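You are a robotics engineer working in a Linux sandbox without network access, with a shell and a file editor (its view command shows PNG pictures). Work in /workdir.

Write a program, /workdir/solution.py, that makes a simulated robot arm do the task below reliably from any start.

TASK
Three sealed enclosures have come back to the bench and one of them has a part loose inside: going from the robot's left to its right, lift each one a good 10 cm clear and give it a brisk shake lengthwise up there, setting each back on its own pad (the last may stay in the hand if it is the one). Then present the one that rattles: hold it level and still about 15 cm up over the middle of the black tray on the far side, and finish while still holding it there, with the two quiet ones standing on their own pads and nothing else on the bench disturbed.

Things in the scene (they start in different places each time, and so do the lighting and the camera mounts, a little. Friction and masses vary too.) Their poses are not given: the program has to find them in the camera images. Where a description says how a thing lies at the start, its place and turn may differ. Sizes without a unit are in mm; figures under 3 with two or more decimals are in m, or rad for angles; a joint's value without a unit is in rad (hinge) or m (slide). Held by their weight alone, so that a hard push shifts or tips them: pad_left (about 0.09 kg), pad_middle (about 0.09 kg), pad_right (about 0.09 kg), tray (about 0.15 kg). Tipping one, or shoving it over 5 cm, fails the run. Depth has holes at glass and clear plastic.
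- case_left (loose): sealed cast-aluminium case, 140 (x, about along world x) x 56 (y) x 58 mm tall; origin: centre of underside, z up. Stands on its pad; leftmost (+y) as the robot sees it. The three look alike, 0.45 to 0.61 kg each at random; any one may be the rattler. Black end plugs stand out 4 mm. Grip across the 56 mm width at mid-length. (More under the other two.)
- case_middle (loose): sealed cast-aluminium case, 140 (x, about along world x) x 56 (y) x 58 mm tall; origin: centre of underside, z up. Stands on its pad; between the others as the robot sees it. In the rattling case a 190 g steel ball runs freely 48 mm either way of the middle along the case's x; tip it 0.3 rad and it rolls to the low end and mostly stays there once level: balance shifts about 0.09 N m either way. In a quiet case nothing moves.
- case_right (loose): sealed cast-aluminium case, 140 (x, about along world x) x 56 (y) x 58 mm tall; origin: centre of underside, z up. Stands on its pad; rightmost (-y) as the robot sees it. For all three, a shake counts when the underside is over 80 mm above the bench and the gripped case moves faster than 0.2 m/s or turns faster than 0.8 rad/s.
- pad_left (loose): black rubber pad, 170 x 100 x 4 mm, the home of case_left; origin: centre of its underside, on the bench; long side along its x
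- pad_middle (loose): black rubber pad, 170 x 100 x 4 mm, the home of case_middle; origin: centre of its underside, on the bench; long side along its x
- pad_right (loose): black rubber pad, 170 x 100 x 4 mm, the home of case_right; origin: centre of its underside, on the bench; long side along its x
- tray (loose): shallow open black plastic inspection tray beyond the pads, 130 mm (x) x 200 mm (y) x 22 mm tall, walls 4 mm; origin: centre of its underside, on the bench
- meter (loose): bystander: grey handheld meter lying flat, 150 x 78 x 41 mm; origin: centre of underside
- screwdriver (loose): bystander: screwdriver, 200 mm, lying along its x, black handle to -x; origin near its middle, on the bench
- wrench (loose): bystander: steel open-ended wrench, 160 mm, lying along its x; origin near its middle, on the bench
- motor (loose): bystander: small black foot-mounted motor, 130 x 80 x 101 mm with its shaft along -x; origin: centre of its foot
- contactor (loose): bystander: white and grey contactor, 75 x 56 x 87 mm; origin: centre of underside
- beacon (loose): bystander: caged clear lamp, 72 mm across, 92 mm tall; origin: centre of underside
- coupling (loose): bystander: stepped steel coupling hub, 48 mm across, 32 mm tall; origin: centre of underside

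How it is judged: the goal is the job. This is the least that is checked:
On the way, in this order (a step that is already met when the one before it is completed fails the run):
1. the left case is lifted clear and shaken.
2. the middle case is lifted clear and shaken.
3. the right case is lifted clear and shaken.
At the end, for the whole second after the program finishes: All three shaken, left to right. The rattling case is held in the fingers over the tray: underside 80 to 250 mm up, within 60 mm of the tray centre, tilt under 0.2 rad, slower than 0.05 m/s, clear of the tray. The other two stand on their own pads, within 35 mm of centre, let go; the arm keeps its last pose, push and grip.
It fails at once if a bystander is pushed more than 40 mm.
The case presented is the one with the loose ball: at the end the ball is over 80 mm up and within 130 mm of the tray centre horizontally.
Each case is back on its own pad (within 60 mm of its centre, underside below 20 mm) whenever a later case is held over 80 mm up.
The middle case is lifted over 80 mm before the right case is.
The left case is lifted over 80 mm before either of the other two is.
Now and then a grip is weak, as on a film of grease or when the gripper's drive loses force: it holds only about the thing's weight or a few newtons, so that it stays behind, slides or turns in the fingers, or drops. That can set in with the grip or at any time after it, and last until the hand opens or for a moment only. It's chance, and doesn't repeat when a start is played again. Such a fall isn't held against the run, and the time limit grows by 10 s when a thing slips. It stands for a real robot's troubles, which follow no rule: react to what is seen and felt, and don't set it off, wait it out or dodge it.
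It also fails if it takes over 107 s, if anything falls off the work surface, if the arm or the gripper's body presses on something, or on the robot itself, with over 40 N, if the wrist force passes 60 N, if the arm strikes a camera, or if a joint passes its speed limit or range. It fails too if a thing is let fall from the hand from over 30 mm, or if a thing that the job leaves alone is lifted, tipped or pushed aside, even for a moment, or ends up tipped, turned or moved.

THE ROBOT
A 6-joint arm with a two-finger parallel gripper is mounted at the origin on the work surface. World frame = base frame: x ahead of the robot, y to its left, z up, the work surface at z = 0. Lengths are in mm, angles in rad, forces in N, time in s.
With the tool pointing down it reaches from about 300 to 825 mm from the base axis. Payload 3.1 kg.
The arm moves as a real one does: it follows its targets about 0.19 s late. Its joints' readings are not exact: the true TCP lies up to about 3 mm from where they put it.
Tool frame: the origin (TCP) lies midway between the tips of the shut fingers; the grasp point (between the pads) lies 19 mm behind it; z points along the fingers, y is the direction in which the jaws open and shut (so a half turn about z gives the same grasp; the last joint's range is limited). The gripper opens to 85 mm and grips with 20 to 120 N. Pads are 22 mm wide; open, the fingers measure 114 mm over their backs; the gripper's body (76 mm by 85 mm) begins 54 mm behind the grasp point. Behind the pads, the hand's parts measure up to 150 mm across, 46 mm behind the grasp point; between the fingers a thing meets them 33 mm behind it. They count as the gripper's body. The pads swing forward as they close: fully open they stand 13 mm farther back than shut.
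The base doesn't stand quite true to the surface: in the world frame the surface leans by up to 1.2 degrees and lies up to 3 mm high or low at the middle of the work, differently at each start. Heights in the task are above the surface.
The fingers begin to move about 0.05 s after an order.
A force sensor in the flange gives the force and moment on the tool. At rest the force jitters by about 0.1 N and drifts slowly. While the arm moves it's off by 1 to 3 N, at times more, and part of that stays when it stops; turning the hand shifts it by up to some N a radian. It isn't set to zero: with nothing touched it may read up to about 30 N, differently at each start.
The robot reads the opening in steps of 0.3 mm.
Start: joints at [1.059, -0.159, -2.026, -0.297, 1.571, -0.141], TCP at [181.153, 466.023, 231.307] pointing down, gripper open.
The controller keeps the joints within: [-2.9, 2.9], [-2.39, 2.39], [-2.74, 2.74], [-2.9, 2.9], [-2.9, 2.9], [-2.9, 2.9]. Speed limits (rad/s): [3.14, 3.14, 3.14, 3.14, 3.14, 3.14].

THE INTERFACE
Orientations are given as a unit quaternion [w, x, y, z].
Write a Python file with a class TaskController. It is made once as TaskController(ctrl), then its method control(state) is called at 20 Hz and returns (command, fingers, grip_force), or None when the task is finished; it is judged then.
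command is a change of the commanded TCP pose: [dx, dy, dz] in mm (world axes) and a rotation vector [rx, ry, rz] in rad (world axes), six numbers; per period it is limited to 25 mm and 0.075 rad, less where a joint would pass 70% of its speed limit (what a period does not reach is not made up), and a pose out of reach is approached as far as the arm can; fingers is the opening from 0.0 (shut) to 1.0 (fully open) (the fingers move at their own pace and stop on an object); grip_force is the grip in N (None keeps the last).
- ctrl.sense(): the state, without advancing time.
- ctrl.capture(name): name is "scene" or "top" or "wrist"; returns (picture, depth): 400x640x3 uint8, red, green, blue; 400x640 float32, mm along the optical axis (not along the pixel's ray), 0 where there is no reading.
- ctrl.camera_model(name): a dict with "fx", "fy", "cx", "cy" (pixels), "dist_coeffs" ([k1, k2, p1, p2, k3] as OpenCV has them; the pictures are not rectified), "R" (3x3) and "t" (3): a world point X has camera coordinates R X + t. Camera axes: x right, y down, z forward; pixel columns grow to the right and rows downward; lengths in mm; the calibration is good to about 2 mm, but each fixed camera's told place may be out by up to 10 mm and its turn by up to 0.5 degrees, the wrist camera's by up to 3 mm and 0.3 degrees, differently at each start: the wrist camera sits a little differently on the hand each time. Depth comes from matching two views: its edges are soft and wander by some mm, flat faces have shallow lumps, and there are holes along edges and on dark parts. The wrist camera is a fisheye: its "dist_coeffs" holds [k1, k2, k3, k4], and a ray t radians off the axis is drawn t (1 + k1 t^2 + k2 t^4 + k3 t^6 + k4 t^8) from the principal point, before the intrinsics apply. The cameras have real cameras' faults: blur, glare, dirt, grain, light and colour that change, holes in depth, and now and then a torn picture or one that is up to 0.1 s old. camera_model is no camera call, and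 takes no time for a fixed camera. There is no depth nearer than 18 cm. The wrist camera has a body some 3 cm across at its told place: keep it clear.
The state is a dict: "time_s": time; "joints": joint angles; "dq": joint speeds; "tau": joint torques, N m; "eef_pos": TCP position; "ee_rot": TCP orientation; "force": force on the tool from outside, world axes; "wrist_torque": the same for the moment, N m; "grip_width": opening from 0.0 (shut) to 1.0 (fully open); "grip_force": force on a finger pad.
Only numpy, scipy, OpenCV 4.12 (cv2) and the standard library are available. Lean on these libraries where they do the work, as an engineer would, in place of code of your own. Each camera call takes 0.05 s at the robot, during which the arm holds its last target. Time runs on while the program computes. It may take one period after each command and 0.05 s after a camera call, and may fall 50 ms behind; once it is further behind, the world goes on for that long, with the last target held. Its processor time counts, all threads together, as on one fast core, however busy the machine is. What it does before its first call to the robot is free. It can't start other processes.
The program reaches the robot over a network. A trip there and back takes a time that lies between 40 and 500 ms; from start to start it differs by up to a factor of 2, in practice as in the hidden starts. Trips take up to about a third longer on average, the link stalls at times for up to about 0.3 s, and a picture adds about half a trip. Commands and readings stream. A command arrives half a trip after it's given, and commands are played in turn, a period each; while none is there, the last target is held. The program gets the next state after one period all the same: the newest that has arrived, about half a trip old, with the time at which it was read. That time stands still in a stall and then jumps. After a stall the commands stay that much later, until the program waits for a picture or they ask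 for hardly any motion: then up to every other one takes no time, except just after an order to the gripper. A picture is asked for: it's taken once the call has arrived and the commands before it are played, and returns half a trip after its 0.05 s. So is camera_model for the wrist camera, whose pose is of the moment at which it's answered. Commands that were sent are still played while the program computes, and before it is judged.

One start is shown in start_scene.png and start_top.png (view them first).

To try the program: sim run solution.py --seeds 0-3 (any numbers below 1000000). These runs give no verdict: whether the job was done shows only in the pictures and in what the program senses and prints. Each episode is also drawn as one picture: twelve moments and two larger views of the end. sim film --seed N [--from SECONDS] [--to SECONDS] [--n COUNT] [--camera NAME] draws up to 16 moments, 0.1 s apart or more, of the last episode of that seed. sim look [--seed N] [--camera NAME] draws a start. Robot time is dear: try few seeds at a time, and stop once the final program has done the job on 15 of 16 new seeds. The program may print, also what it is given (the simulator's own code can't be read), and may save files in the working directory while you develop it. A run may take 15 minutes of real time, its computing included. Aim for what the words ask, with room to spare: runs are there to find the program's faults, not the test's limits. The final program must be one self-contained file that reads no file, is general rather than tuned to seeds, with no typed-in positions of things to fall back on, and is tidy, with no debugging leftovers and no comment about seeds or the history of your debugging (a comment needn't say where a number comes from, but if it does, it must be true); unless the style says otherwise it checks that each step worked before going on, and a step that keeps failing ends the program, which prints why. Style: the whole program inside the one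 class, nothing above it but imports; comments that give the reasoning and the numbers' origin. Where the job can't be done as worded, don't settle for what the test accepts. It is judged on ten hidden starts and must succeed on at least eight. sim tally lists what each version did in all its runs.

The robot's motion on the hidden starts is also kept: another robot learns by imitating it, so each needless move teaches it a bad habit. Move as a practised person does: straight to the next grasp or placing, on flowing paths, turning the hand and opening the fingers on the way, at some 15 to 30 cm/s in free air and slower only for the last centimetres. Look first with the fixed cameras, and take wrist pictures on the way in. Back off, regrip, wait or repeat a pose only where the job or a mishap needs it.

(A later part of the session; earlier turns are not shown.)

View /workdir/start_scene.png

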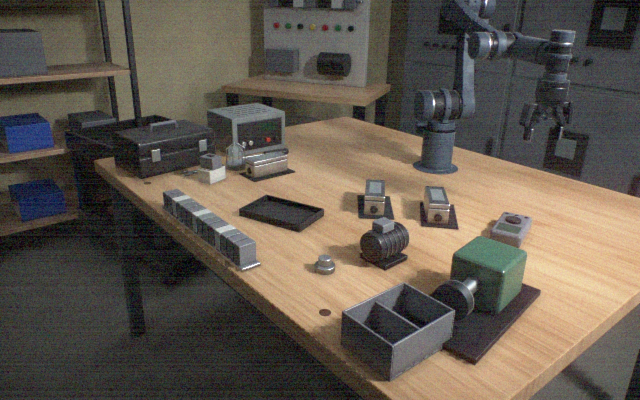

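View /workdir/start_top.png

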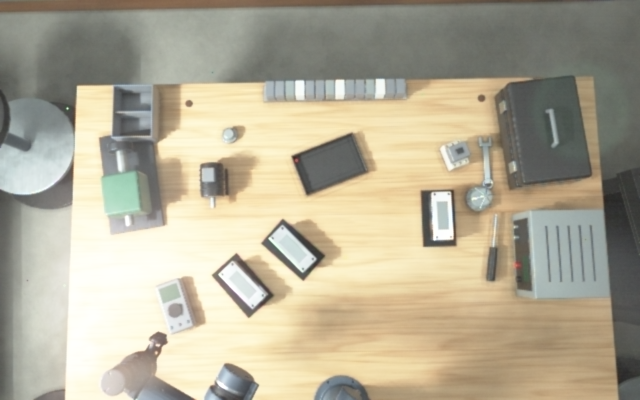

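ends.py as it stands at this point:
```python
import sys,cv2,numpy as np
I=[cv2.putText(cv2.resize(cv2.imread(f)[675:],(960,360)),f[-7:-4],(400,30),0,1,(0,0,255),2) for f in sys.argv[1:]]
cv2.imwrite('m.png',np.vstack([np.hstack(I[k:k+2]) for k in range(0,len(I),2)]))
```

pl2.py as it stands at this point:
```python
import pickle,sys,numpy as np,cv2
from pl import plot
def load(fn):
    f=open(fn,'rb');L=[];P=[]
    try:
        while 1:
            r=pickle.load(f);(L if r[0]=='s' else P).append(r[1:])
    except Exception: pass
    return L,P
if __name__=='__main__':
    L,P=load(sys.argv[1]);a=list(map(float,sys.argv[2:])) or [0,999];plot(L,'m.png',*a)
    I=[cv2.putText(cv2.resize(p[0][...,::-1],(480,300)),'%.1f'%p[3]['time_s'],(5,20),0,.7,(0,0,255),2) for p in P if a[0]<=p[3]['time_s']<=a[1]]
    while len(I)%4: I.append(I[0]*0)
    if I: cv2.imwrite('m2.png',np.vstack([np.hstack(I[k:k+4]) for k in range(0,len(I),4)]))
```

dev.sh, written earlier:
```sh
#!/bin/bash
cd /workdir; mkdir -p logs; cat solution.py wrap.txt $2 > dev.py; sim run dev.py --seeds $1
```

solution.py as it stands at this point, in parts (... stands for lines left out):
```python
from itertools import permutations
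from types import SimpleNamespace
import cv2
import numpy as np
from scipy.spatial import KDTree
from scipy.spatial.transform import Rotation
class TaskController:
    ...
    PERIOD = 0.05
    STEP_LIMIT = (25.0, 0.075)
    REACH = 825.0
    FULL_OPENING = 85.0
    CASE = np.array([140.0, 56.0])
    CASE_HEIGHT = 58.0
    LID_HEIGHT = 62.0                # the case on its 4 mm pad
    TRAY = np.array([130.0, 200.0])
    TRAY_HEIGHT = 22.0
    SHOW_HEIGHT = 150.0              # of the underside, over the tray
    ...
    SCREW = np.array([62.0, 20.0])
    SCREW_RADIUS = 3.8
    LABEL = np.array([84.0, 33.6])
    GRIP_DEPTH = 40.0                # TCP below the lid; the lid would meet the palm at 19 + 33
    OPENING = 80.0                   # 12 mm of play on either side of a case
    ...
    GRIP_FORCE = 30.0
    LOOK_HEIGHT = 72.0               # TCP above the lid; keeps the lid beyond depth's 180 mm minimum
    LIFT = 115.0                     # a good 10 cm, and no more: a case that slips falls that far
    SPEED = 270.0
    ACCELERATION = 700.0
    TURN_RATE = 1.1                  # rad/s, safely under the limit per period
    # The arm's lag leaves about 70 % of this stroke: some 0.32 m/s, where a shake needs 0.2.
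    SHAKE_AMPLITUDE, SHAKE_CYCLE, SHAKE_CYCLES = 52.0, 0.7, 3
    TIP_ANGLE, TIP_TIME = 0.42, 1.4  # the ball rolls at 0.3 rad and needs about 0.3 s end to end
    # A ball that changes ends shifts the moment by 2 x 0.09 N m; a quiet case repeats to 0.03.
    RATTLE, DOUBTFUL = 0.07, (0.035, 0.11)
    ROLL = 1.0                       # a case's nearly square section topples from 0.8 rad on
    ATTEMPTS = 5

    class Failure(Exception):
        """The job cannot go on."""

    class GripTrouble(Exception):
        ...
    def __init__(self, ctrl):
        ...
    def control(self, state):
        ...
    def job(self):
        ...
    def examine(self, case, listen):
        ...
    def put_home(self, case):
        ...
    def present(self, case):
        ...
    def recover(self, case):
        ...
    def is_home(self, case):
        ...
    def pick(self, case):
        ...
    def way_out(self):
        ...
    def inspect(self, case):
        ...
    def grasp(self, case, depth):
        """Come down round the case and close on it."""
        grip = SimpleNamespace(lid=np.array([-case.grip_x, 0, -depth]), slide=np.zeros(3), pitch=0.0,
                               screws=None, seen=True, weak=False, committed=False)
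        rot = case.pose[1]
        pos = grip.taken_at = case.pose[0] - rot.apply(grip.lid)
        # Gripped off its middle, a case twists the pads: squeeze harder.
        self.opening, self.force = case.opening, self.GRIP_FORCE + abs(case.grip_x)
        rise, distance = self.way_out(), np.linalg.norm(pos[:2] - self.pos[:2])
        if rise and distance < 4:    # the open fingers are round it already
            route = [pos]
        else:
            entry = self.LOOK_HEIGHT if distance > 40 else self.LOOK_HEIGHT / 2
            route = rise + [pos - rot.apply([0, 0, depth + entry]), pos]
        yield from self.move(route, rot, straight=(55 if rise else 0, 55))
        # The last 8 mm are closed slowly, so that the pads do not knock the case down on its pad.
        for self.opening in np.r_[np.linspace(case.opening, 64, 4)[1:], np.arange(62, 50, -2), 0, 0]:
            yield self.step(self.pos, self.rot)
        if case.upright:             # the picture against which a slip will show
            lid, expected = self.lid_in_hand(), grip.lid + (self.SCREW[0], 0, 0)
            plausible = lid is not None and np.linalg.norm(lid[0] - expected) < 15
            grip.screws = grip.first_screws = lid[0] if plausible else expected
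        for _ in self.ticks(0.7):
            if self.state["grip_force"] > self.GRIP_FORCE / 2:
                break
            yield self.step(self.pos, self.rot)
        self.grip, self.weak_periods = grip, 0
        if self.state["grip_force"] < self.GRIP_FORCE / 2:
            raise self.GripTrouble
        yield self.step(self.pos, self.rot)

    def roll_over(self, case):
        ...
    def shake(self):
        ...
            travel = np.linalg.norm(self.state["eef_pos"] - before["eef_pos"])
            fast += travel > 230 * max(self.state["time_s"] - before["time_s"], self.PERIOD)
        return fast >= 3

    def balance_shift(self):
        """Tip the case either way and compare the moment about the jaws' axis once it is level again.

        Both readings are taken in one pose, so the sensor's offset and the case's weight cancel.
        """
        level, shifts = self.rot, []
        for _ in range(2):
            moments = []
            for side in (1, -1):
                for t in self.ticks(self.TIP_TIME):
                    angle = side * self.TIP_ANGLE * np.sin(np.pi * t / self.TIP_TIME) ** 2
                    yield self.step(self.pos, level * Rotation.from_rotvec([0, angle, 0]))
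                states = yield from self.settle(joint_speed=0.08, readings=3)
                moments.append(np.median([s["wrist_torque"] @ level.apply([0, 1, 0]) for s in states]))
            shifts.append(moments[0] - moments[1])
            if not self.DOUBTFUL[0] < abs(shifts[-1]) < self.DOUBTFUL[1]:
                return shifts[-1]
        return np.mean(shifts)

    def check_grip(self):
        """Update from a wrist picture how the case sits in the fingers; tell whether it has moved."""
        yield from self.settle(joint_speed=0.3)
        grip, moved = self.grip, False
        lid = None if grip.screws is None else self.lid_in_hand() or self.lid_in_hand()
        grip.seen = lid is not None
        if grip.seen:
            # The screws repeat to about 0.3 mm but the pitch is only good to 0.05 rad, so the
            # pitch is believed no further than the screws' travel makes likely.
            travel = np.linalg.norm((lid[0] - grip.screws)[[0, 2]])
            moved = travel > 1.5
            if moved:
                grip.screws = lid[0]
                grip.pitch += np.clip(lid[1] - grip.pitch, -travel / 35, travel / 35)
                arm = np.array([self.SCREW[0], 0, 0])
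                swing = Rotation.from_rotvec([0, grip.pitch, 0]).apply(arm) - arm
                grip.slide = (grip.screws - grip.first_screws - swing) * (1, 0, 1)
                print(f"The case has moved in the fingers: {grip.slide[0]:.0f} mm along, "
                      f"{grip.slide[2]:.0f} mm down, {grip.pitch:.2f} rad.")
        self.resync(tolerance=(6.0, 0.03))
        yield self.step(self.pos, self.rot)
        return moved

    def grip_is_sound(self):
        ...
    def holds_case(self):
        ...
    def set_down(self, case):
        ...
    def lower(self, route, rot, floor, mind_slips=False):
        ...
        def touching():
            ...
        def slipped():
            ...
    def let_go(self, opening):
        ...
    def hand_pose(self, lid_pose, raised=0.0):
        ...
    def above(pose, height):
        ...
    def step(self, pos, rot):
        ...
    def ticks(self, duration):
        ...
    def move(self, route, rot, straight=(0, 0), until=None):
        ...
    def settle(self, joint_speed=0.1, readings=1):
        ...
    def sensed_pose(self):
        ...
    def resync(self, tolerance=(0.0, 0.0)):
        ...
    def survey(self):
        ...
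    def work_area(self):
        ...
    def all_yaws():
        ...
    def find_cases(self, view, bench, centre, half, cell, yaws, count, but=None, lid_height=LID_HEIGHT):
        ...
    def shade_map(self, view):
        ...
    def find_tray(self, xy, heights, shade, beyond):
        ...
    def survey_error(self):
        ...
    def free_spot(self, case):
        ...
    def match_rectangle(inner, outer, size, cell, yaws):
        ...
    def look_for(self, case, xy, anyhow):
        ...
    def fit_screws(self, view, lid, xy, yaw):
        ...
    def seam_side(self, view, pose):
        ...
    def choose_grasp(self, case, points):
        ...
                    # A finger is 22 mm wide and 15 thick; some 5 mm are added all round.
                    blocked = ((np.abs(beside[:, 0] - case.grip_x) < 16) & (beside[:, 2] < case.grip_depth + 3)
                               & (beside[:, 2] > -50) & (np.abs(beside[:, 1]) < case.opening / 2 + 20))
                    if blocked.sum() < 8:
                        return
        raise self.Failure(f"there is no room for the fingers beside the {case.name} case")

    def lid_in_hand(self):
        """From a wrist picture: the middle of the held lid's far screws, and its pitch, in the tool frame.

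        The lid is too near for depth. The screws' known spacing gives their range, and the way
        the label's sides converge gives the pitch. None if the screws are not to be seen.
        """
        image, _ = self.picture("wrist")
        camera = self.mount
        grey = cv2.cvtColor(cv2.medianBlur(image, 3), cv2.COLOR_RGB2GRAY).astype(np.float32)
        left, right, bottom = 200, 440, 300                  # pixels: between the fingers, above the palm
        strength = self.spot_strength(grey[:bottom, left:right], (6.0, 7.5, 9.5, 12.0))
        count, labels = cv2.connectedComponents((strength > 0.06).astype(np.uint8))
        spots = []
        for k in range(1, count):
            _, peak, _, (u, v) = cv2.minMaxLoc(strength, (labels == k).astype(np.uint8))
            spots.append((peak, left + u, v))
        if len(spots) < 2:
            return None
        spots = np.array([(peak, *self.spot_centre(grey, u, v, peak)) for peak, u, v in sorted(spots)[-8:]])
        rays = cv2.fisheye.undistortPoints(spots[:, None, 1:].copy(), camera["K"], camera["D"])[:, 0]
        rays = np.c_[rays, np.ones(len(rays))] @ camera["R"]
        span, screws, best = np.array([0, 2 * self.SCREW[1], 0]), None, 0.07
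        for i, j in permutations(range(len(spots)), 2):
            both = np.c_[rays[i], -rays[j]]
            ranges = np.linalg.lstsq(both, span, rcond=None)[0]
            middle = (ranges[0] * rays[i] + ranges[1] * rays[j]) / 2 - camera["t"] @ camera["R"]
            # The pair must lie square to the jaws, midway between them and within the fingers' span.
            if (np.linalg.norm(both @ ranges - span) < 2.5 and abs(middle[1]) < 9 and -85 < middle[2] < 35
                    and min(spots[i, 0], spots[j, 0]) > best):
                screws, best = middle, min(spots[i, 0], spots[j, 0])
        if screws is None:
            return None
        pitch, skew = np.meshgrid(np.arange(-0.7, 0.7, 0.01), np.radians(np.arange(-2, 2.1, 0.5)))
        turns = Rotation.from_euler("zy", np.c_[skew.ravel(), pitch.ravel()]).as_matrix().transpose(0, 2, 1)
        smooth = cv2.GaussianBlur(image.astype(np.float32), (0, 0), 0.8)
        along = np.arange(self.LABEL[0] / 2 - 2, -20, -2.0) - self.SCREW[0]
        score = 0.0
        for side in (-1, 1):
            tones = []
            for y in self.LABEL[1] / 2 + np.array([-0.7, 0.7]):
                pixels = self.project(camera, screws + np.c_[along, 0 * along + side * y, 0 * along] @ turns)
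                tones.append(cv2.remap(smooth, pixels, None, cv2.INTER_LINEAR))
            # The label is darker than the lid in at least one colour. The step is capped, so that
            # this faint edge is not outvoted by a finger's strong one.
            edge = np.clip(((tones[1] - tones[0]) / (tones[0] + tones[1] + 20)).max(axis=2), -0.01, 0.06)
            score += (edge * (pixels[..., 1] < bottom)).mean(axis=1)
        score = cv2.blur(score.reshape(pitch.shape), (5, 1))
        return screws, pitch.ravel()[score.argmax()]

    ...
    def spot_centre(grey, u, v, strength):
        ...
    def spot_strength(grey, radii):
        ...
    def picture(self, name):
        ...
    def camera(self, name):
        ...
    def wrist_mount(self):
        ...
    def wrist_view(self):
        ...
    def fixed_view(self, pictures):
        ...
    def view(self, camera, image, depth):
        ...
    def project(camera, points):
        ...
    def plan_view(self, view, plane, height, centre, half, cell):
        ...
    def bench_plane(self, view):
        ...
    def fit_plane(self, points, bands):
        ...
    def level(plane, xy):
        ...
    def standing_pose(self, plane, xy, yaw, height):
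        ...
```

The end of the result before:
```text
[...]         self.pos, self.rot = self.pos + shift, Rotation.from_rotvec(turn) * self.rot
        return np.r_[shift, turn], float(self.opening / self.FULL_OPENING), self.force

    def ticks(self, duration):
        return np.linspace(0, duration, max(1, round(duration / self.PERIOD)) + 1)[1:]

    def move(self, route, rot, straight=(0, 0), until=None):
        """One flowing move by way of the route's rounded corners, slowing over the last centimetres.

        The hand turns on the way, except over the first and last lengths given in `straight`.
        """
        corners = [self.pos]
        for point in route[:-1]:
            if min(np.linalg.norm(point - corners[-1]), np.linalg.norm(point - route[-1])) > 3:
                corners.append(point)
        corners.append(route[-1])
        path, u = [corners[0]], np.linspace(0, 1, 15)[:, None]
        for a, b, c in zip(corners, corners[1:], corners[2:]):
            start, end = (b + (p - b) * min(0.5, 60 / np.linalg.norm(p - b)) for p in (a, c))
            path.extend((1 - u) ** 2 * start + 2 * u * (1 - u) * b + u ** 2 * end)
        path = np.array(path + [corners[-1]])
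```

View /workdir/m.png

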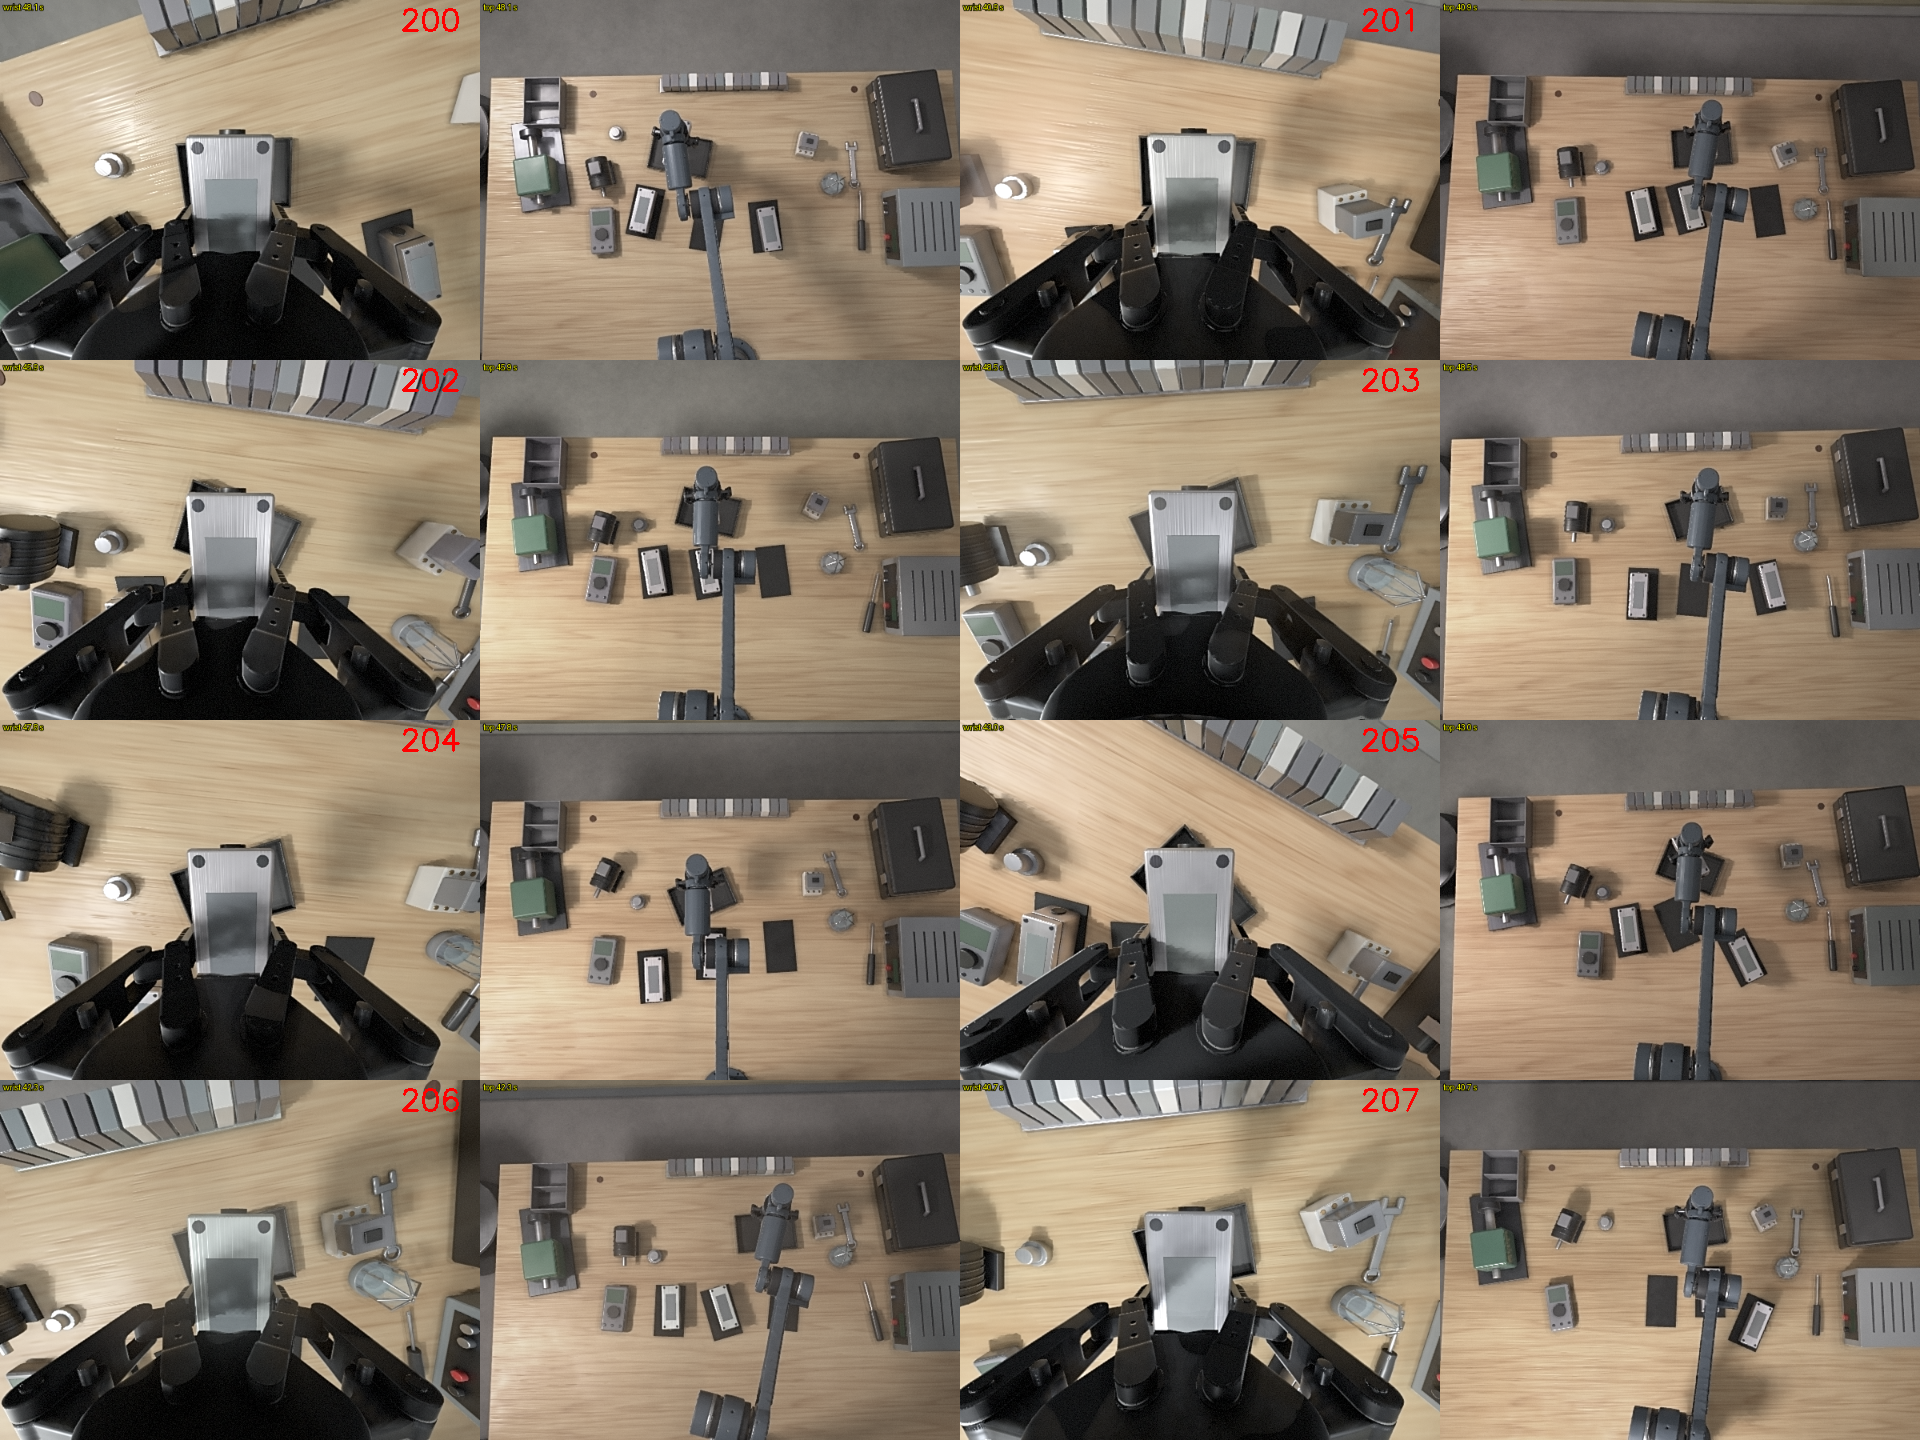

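```bash
cd /workdir; python3 - <<'E'
s=open('solution.py').read()
def rep(a,b):
    global s
    assert s.count(a)==1,a
    s=s.replace(a,b)
rep("a quiet case repeats to 0.03.\n    RATTLE, DOUBTFUL = 0.07, (0.035, 0.11)","a quiet case repeats to 0.04.\n    RATTLE, DOUBTFUL = 0.07, (0.04, 0.11)")
rep("< abs(shifts[-1]) <","< shifts[-1] <")
rep("""weight cancel.
""","""weight cancel.
        A ball runs downhill, which makes the shift positive. A doubtful result is measured twice.
""")
open('solution.py','w').write(s)
E
sim run solution.py --seeds 300-307 > r3.txt; grep -vE "printed|drawn" r3.txt | sed 's/peaks.*limit)//'; python3 ends.py pics/film_*_30?.png
```

View /workdir/m.png

```text
seed 300: ran (62.42 s, 0.15 s of it while the program computed)
  : {'wrist_N': 31.05, 'joint_speed': 0.52}
    The case has moved in the fingers: -0 mm along, 4 mm down, 0.01 rad.
    The left case is shaken; its balance shifts by -0.03 N m.
    The middle case is shaken; its balance shifts by 0.19 N m.
    The right case is shaken.
    The case has moved in the fingers: 4 mm along, -4 mm down, 0.28 rad.
    The middle case does not sit firmly: gripping it anew.
    The case has moved in the fingers: 4 mm along, -3 mm down, 0.28 rad.
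    The middle case does not sit firmly: gripping it anew.
    The case has moved in the fingers: 3 mm along, -15 mm down, 0.09 rad.
    The case has moved in the fingers: 1 mm along, 4 mm down, 0.05 rad.
    Presenting the middle case.
seed 301: ran (43.5 s, 0.15 s of it while the program computed)
  : {'wrist_N': 20.65, 'joint_speed': 0.55}
    The left case is shaken; its balance shifts by 0.00 N m.
    The middle case is shaken; its balance shifts by -0.00 N m.
    The case has moved in the fingers: 0 mm along, 7 mm down, 0.07 rad.
    The right case is shaken; its balance shifts by 0.17 N m.
    Presenting the right case.
seed 302: ran (44.44 s, 0.16 s of it while the program computed)
  : {'wrist_N': 17.56, 'joint_speed': 0.53}
    The left case is shaken; its balance shifts by 0.02 N m.
    The middle case is shaken; its balance shifts by 0.00 N m.
    The right case is shaken; its balance shifts by 0.13 N m.
    Presenting the right case.
seed 303: ran (44.94 s, 0.15 s of it while the program computed)
  : {'wrist_N': 17.06, 'joint_speed': 0.54}
    The case has moved in the fingers: -1 mm along, 5 mm down, 0.00 rad.
    The left case is shaken; its balance shifts by 0.17 N m.
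    The middle case is shaken.
    The right case has slipped out: looking for it.
    The right case is shaken.
    Presenting the left case.
seed 304: ran (43.18 s, 0.12 s of it while the program computed)
  : {'wrist_N': 18.98, 'joint_speed': 0.52}
    The left case is shaken; its balance shifts by -0.01 N m.
    The middle case is shaken; its balance shifts by -0.01 N m.
    The right case is shaken; its balance shifts by 0.16 N m.
    Presenting the right case.
seed 305: ran (43.71 s, 0.12 s of it while the program computed)
  : {'wrist_N': 19.7, 'joint_speed': 0.57}
    The left case is shaken; its balance shifts by -0.01 N m.
    The middle case is shaken; its balance shifts by -0.01 N m.
    The right case is shaken; its balance shifts by 0.16 N m.
    Presenting the right case.
seed 306: ran (41.81 s, 0.12 s of it while the program computed)
  : {'wrist_N': 15.7, 'joint_speed': 0.51}
    The left case is shaken; its balance shifts by 0.17 N m.
    The middle case is shaken.
    The right case is shaken.
    Presenting the left case.
seed 307: ran (39.08 s, 0.16 s of it while the program computed)
  : {'wrist_N': 16.68, 'joint_speed': 0.52}
    The left case is shaken; its balance shifts by 0.18 N m.
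    The middle case is shaken.
    The right case is shaken.
    Presenting the left case.
8 run
```

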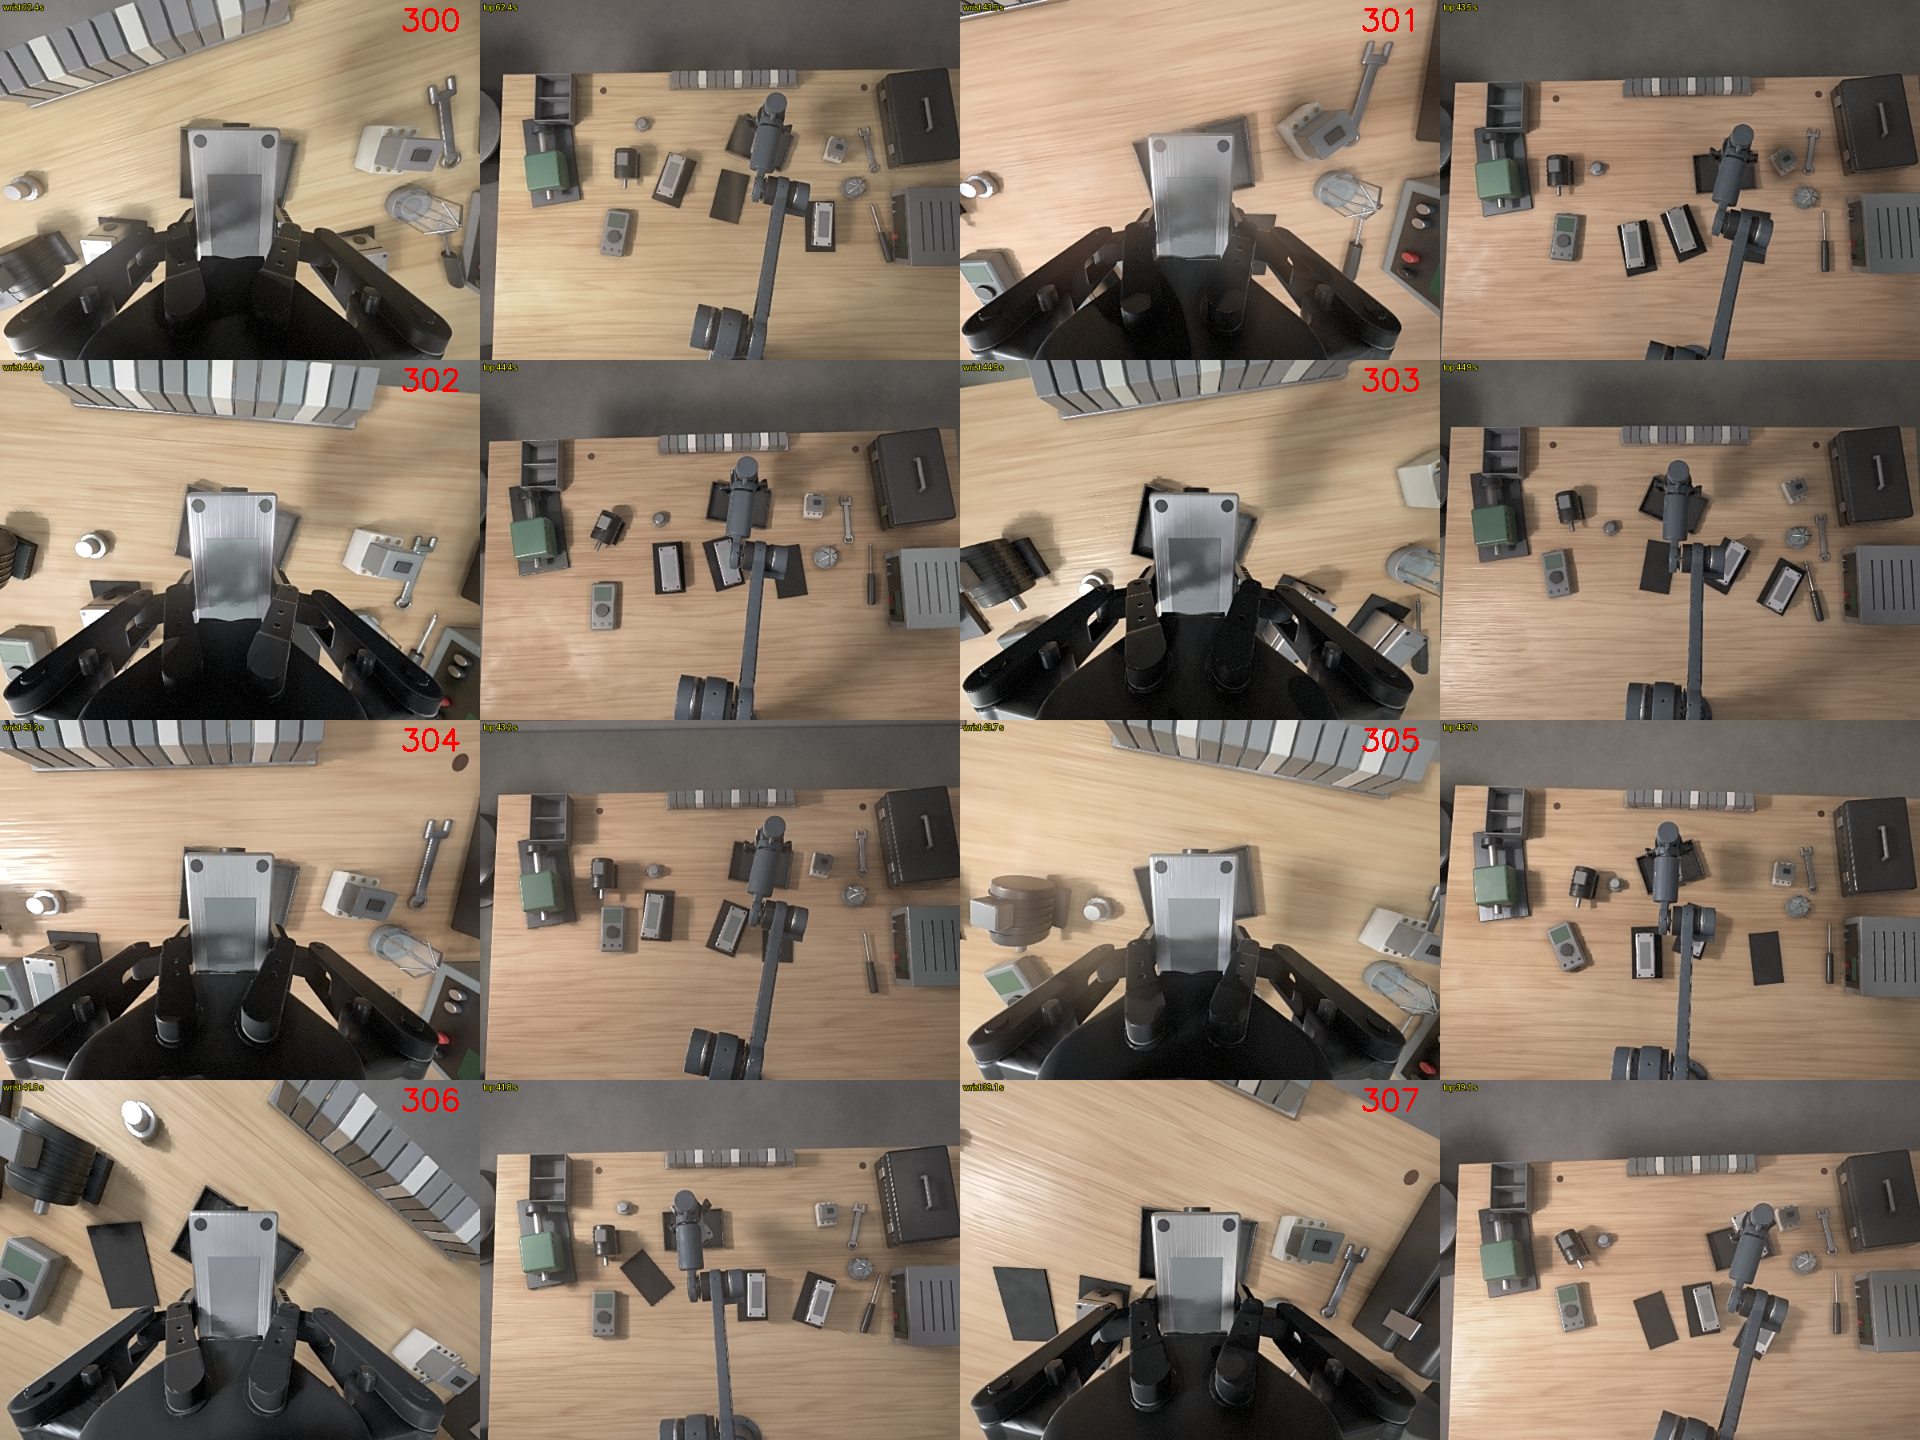

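```bash
cd /workdir; ./dev.sh 300-300 | cut -c1-130; python3 pl2.py $(ls -t logs/*.pk | head -1) 36 56
```

View /workdir/m.png

View /workdir/m2.png

```text
seed 300: ran (52.61 s, 0.1 s of it while the program computed)
  peaks (forces smoothed over 0.04 s; joint_speed as a share of its limit): {'wrist_N': 31.75, 'joint_speed': 0.52}
  printed:
    /workdir/logs/92184954_30705.pk
    3.3 look left False True [596.5  209.5   64.41] [-3.14 -0.01 -0.33] 0.0 40.0 80.0 
    5.1   inhand (array([ 61.48,   1.92, -39.67]), 0.04)
    12.1 shift -0.023
    12.3   inhand (array([ 61.43,   1.81, -39.19]), 0.01)
    12.4 The left case is shaken; its balance shifts by -0.02 N m.
    16.4 look middle False True [543.    24.    63.45] [-3.14 -0.02 -0.27] 0.0 40.0 80.0 
    18.2   inhand (array([ 62.31,   2.38, -39.06]), 0.02)
    25.2 shift 0.189
    25.5   inhand (array([ 62.29,   2.22, -38.51]), 0.01)
    25.5 The middle case is shaken; its balance shifts by 0.19 N m.
    30.0 look right False True [ 433.25 -281.25   61.8 ] [ 3.14 -0.01 -0.07] 0.0 40.0 80.0 
    31.7   inhand (array([ 59.36,   2.54, -39.06]), 0.01)
    35.1   inhand (array([ 59.31,   2.51, -38.82]), 0.01)
    35.2 The right case is shaken.
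    40.4   inhand (array([ 62.82,   2.22, -38.97]), 0.02)
    42.4   inhand (array([ 64.67,  -1.35, -60.35]), 0.28)
    42.4 The case has moved in the fingers: 4 mm along, -4 mm down, 0.28 rad.
    42.5 The middle case does not sit firmly: gripping it anew.
    46.6 look middle False True [521.5   30.    61.97] [-3.14 -0.01 -0.27] 0.0 40.0 80.0 
    48.4   inhand (array([ 62.31,   1.87, -42.49]), 0.0)
    50.5   inhand (array([ 64.21,  -1.5 , -62.21]), 0.04)
    50.5 The case has moved in the fingers: 2 mm along, -17 mm down, 0.04 rad.
    51.1   inhand (array([ 64.23,  -1.62, -62.83]), 0.06)
    51.2 Presenting the middle case.
seed 300 drawn, picture: /workdir/pics/film_53_300.png
1 run
```

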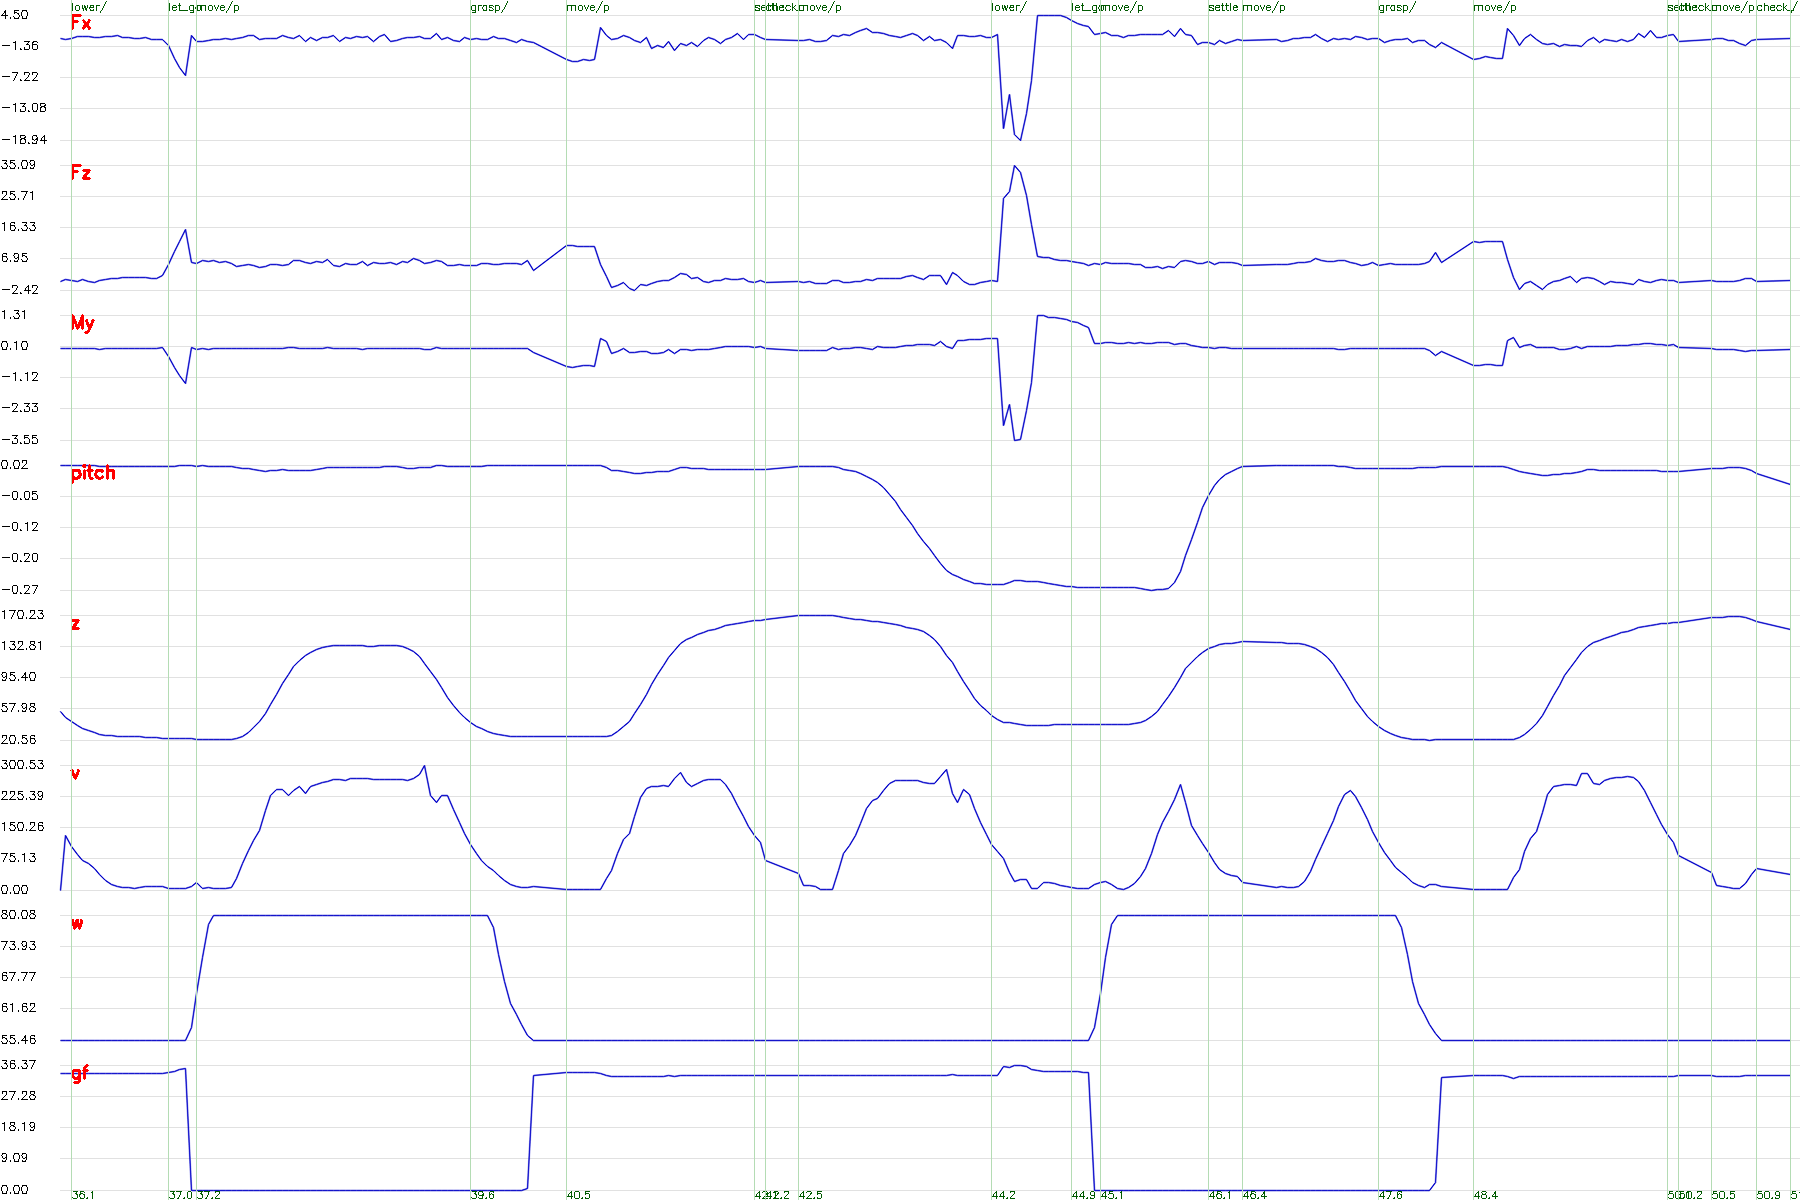

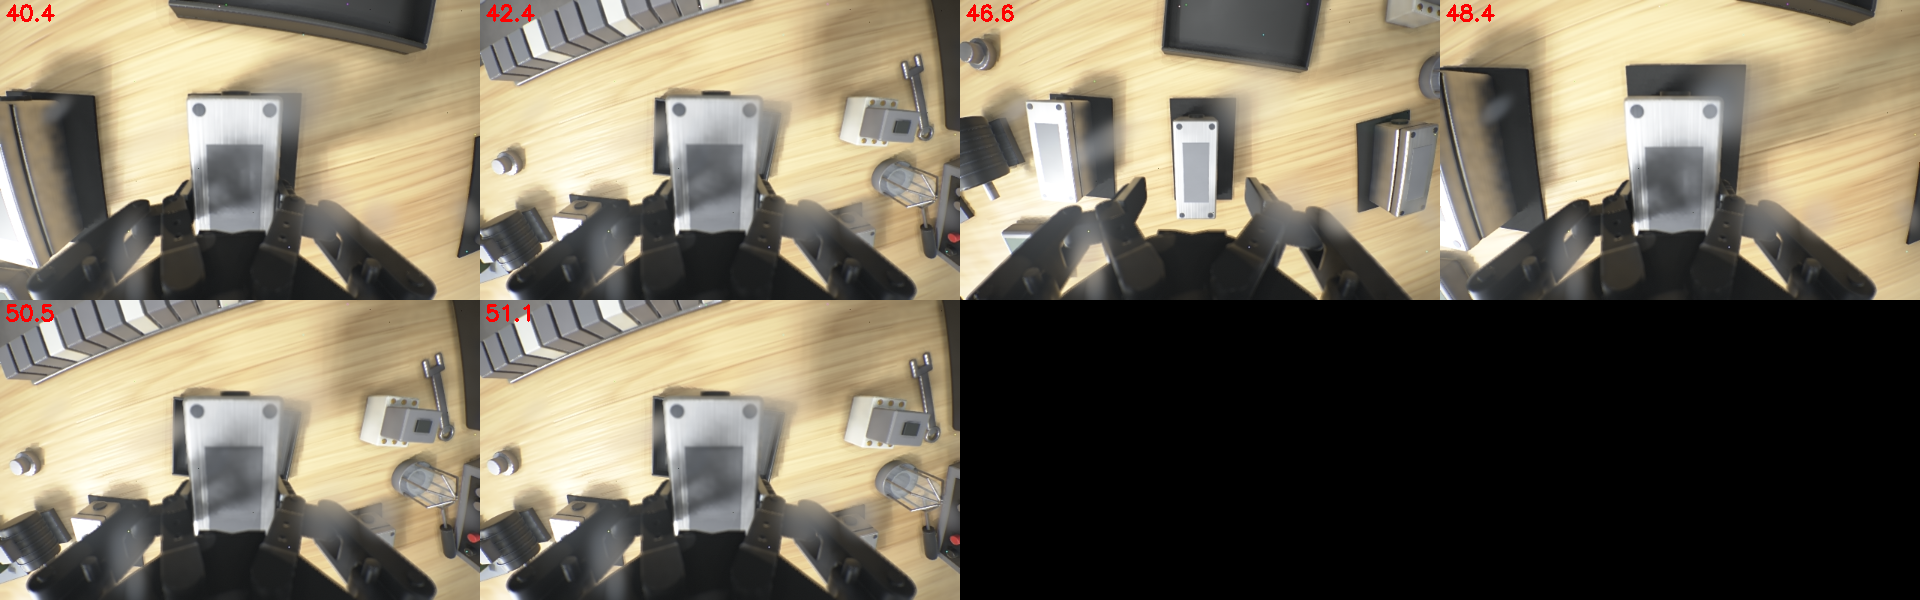

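```bash
cd /workdir; python3 - <<'E'
s=open('solution.py').read()
def rep(a,b):
    global s
    assert s.count(a)==1,a
    s=s.replace(a,b)
rep('''            lid, expected = self.lid_in_hand(), grip.lid + (self.SCREW[0], 0, 0)
            plausible = lid is not None and np.linalg.norm(lid[0] - expected) < 15
            grip.screws = grip.first_screws = lid[0] if plausible else expected
''','''            grip.screws = grip.lid + (self.SCREW[0], 0, 0)
            lid = self.lid_in_hand(grip)
            if lid is not None and np.linalg.norm(lid[0] - grip.screws) < 15:
                grip.screws, grip.side_play = lid[0], 2.0
            grip.first_screws = grip.screws
''')
rep('''                               screws=None, seen=True,''','''                               screws=None, side_play=6.0, seen=True,''')
rep("self.lid_in_hand() or self.lid_in_hand()","self.lid_in_hand(grip) or self.lid_in_hand(grip)")
rep("def lid_in_hand(self):","def lid_in_hand(self, grip):")
rep("None, 0.07","None, 0.0")
rep("(strength > 0.06)","(strength > 0.07)")
i=s.index("            # The pair must lie square");j=s.index("        if screws is None:")
s=s[:i]+'''            # Dark things beside the lid can pass for a screw. The true pair lies square to the jaws,
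            # cannot have moved across them, and is most likely near where it was.
            merit = np.sqrt(spots[i, 0] * spots[j, 0]) * np.exp(-np.linalg.norm(middle - grip.screws) / 25)
            if (np.linalg.norm(both @ ranges - span) < 2.5 and abs(middle[1] - grip.screws[1]) < grip.side_play
                    and -85 < middle[2] < 35 and merit > best):
                screws, best = middle, merit
'''+s[j:]
open('solution.py','w').write(s)
w=open('wrap.txt').read().replace("lid_in_hand(s)","lid_in_hand(s,g)").replace("lid_in_hand()","lid_in_hand(g)");open('wrap.txt','w').write(w)
E
cat > t7.py <<'E'
import glob,numpy as np
from solution import *
from pl2 import load
np.set_printoptions(precision=1,suppress=True)
T=TaskController(None);n=0;dy=[]
for f in sorted(glob.glob('logs/*.pk')):
    L,P=load(f);g=None
    for im,d,T.mount,s in P:
        if not .6<s['grip_width']<.7: continue
        T.picture=lambda n:(im,None);n+=1
        if s['eef_pos'][2]<75 or g is None:
            g=SimpleNamespace(screws=np.array([62.,0,-40]),side_play=6.);r=T.lid_in_hand(g)
            if r is None: print(f,round(s['time_s'],1),'ref none')
            else: g.screws,g.side_play=r[0],2.
        else:
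            r=T.lid_in_hand(g)
            if r is None: print(f,round(s['time_s'],1),'none')
            else:
                dy.append(r[0][1]-g.screws[1])
                if np.linalg.norm(r[0]-g.screws)>1.5: print(f,round(s['time_s'],1),r[0]-g.screws,round(r[1],2))
print(n,np.sort(np.abs(dy))[-6:])
E
python3 t7.py
```

```text
logs/92165998_14713.pk 11.2 ref none
logs/92165998_14713.pk 23.3 none
logs/92165998_14713.pk 23.6 none
logs/92165998_14713.pk 54.8 [ 1.4 -0.  -1.8] 0.03
logs/92165998_14715.pk 11.3 ref none
logs/92165998_14715.pk 19.2 none
logs/92165998_14715.pk 19.5 [-33.7   3.  -31.4] 0.51
logs/92168708_18261.pk 25.8 [-0.6 -0.3  4.3] -0.03
logs/92168708_18263.pk 12.0 [-0.5  0.1  6.2] -0.03
logs/92168708_18269.pk 27.2 [-0.   0.1  4.3] -0.04
logs/92168711_18260.pk 21.9 [-0.1  0.3  2.7] -0.01
logs/92168711_18260.pk 32.0 [ 0.7 -0.2  3.8] 0.0
logs/92169793_20989.pk 12.1 [ 1.4 -0.1  0.6] 0.02
logs/92176451_5086.pk 32.4 [ 1.5 -0.   0.5] 0.05
157 [0.1 0.2 0.2 0.3 0.3 3. ]
```

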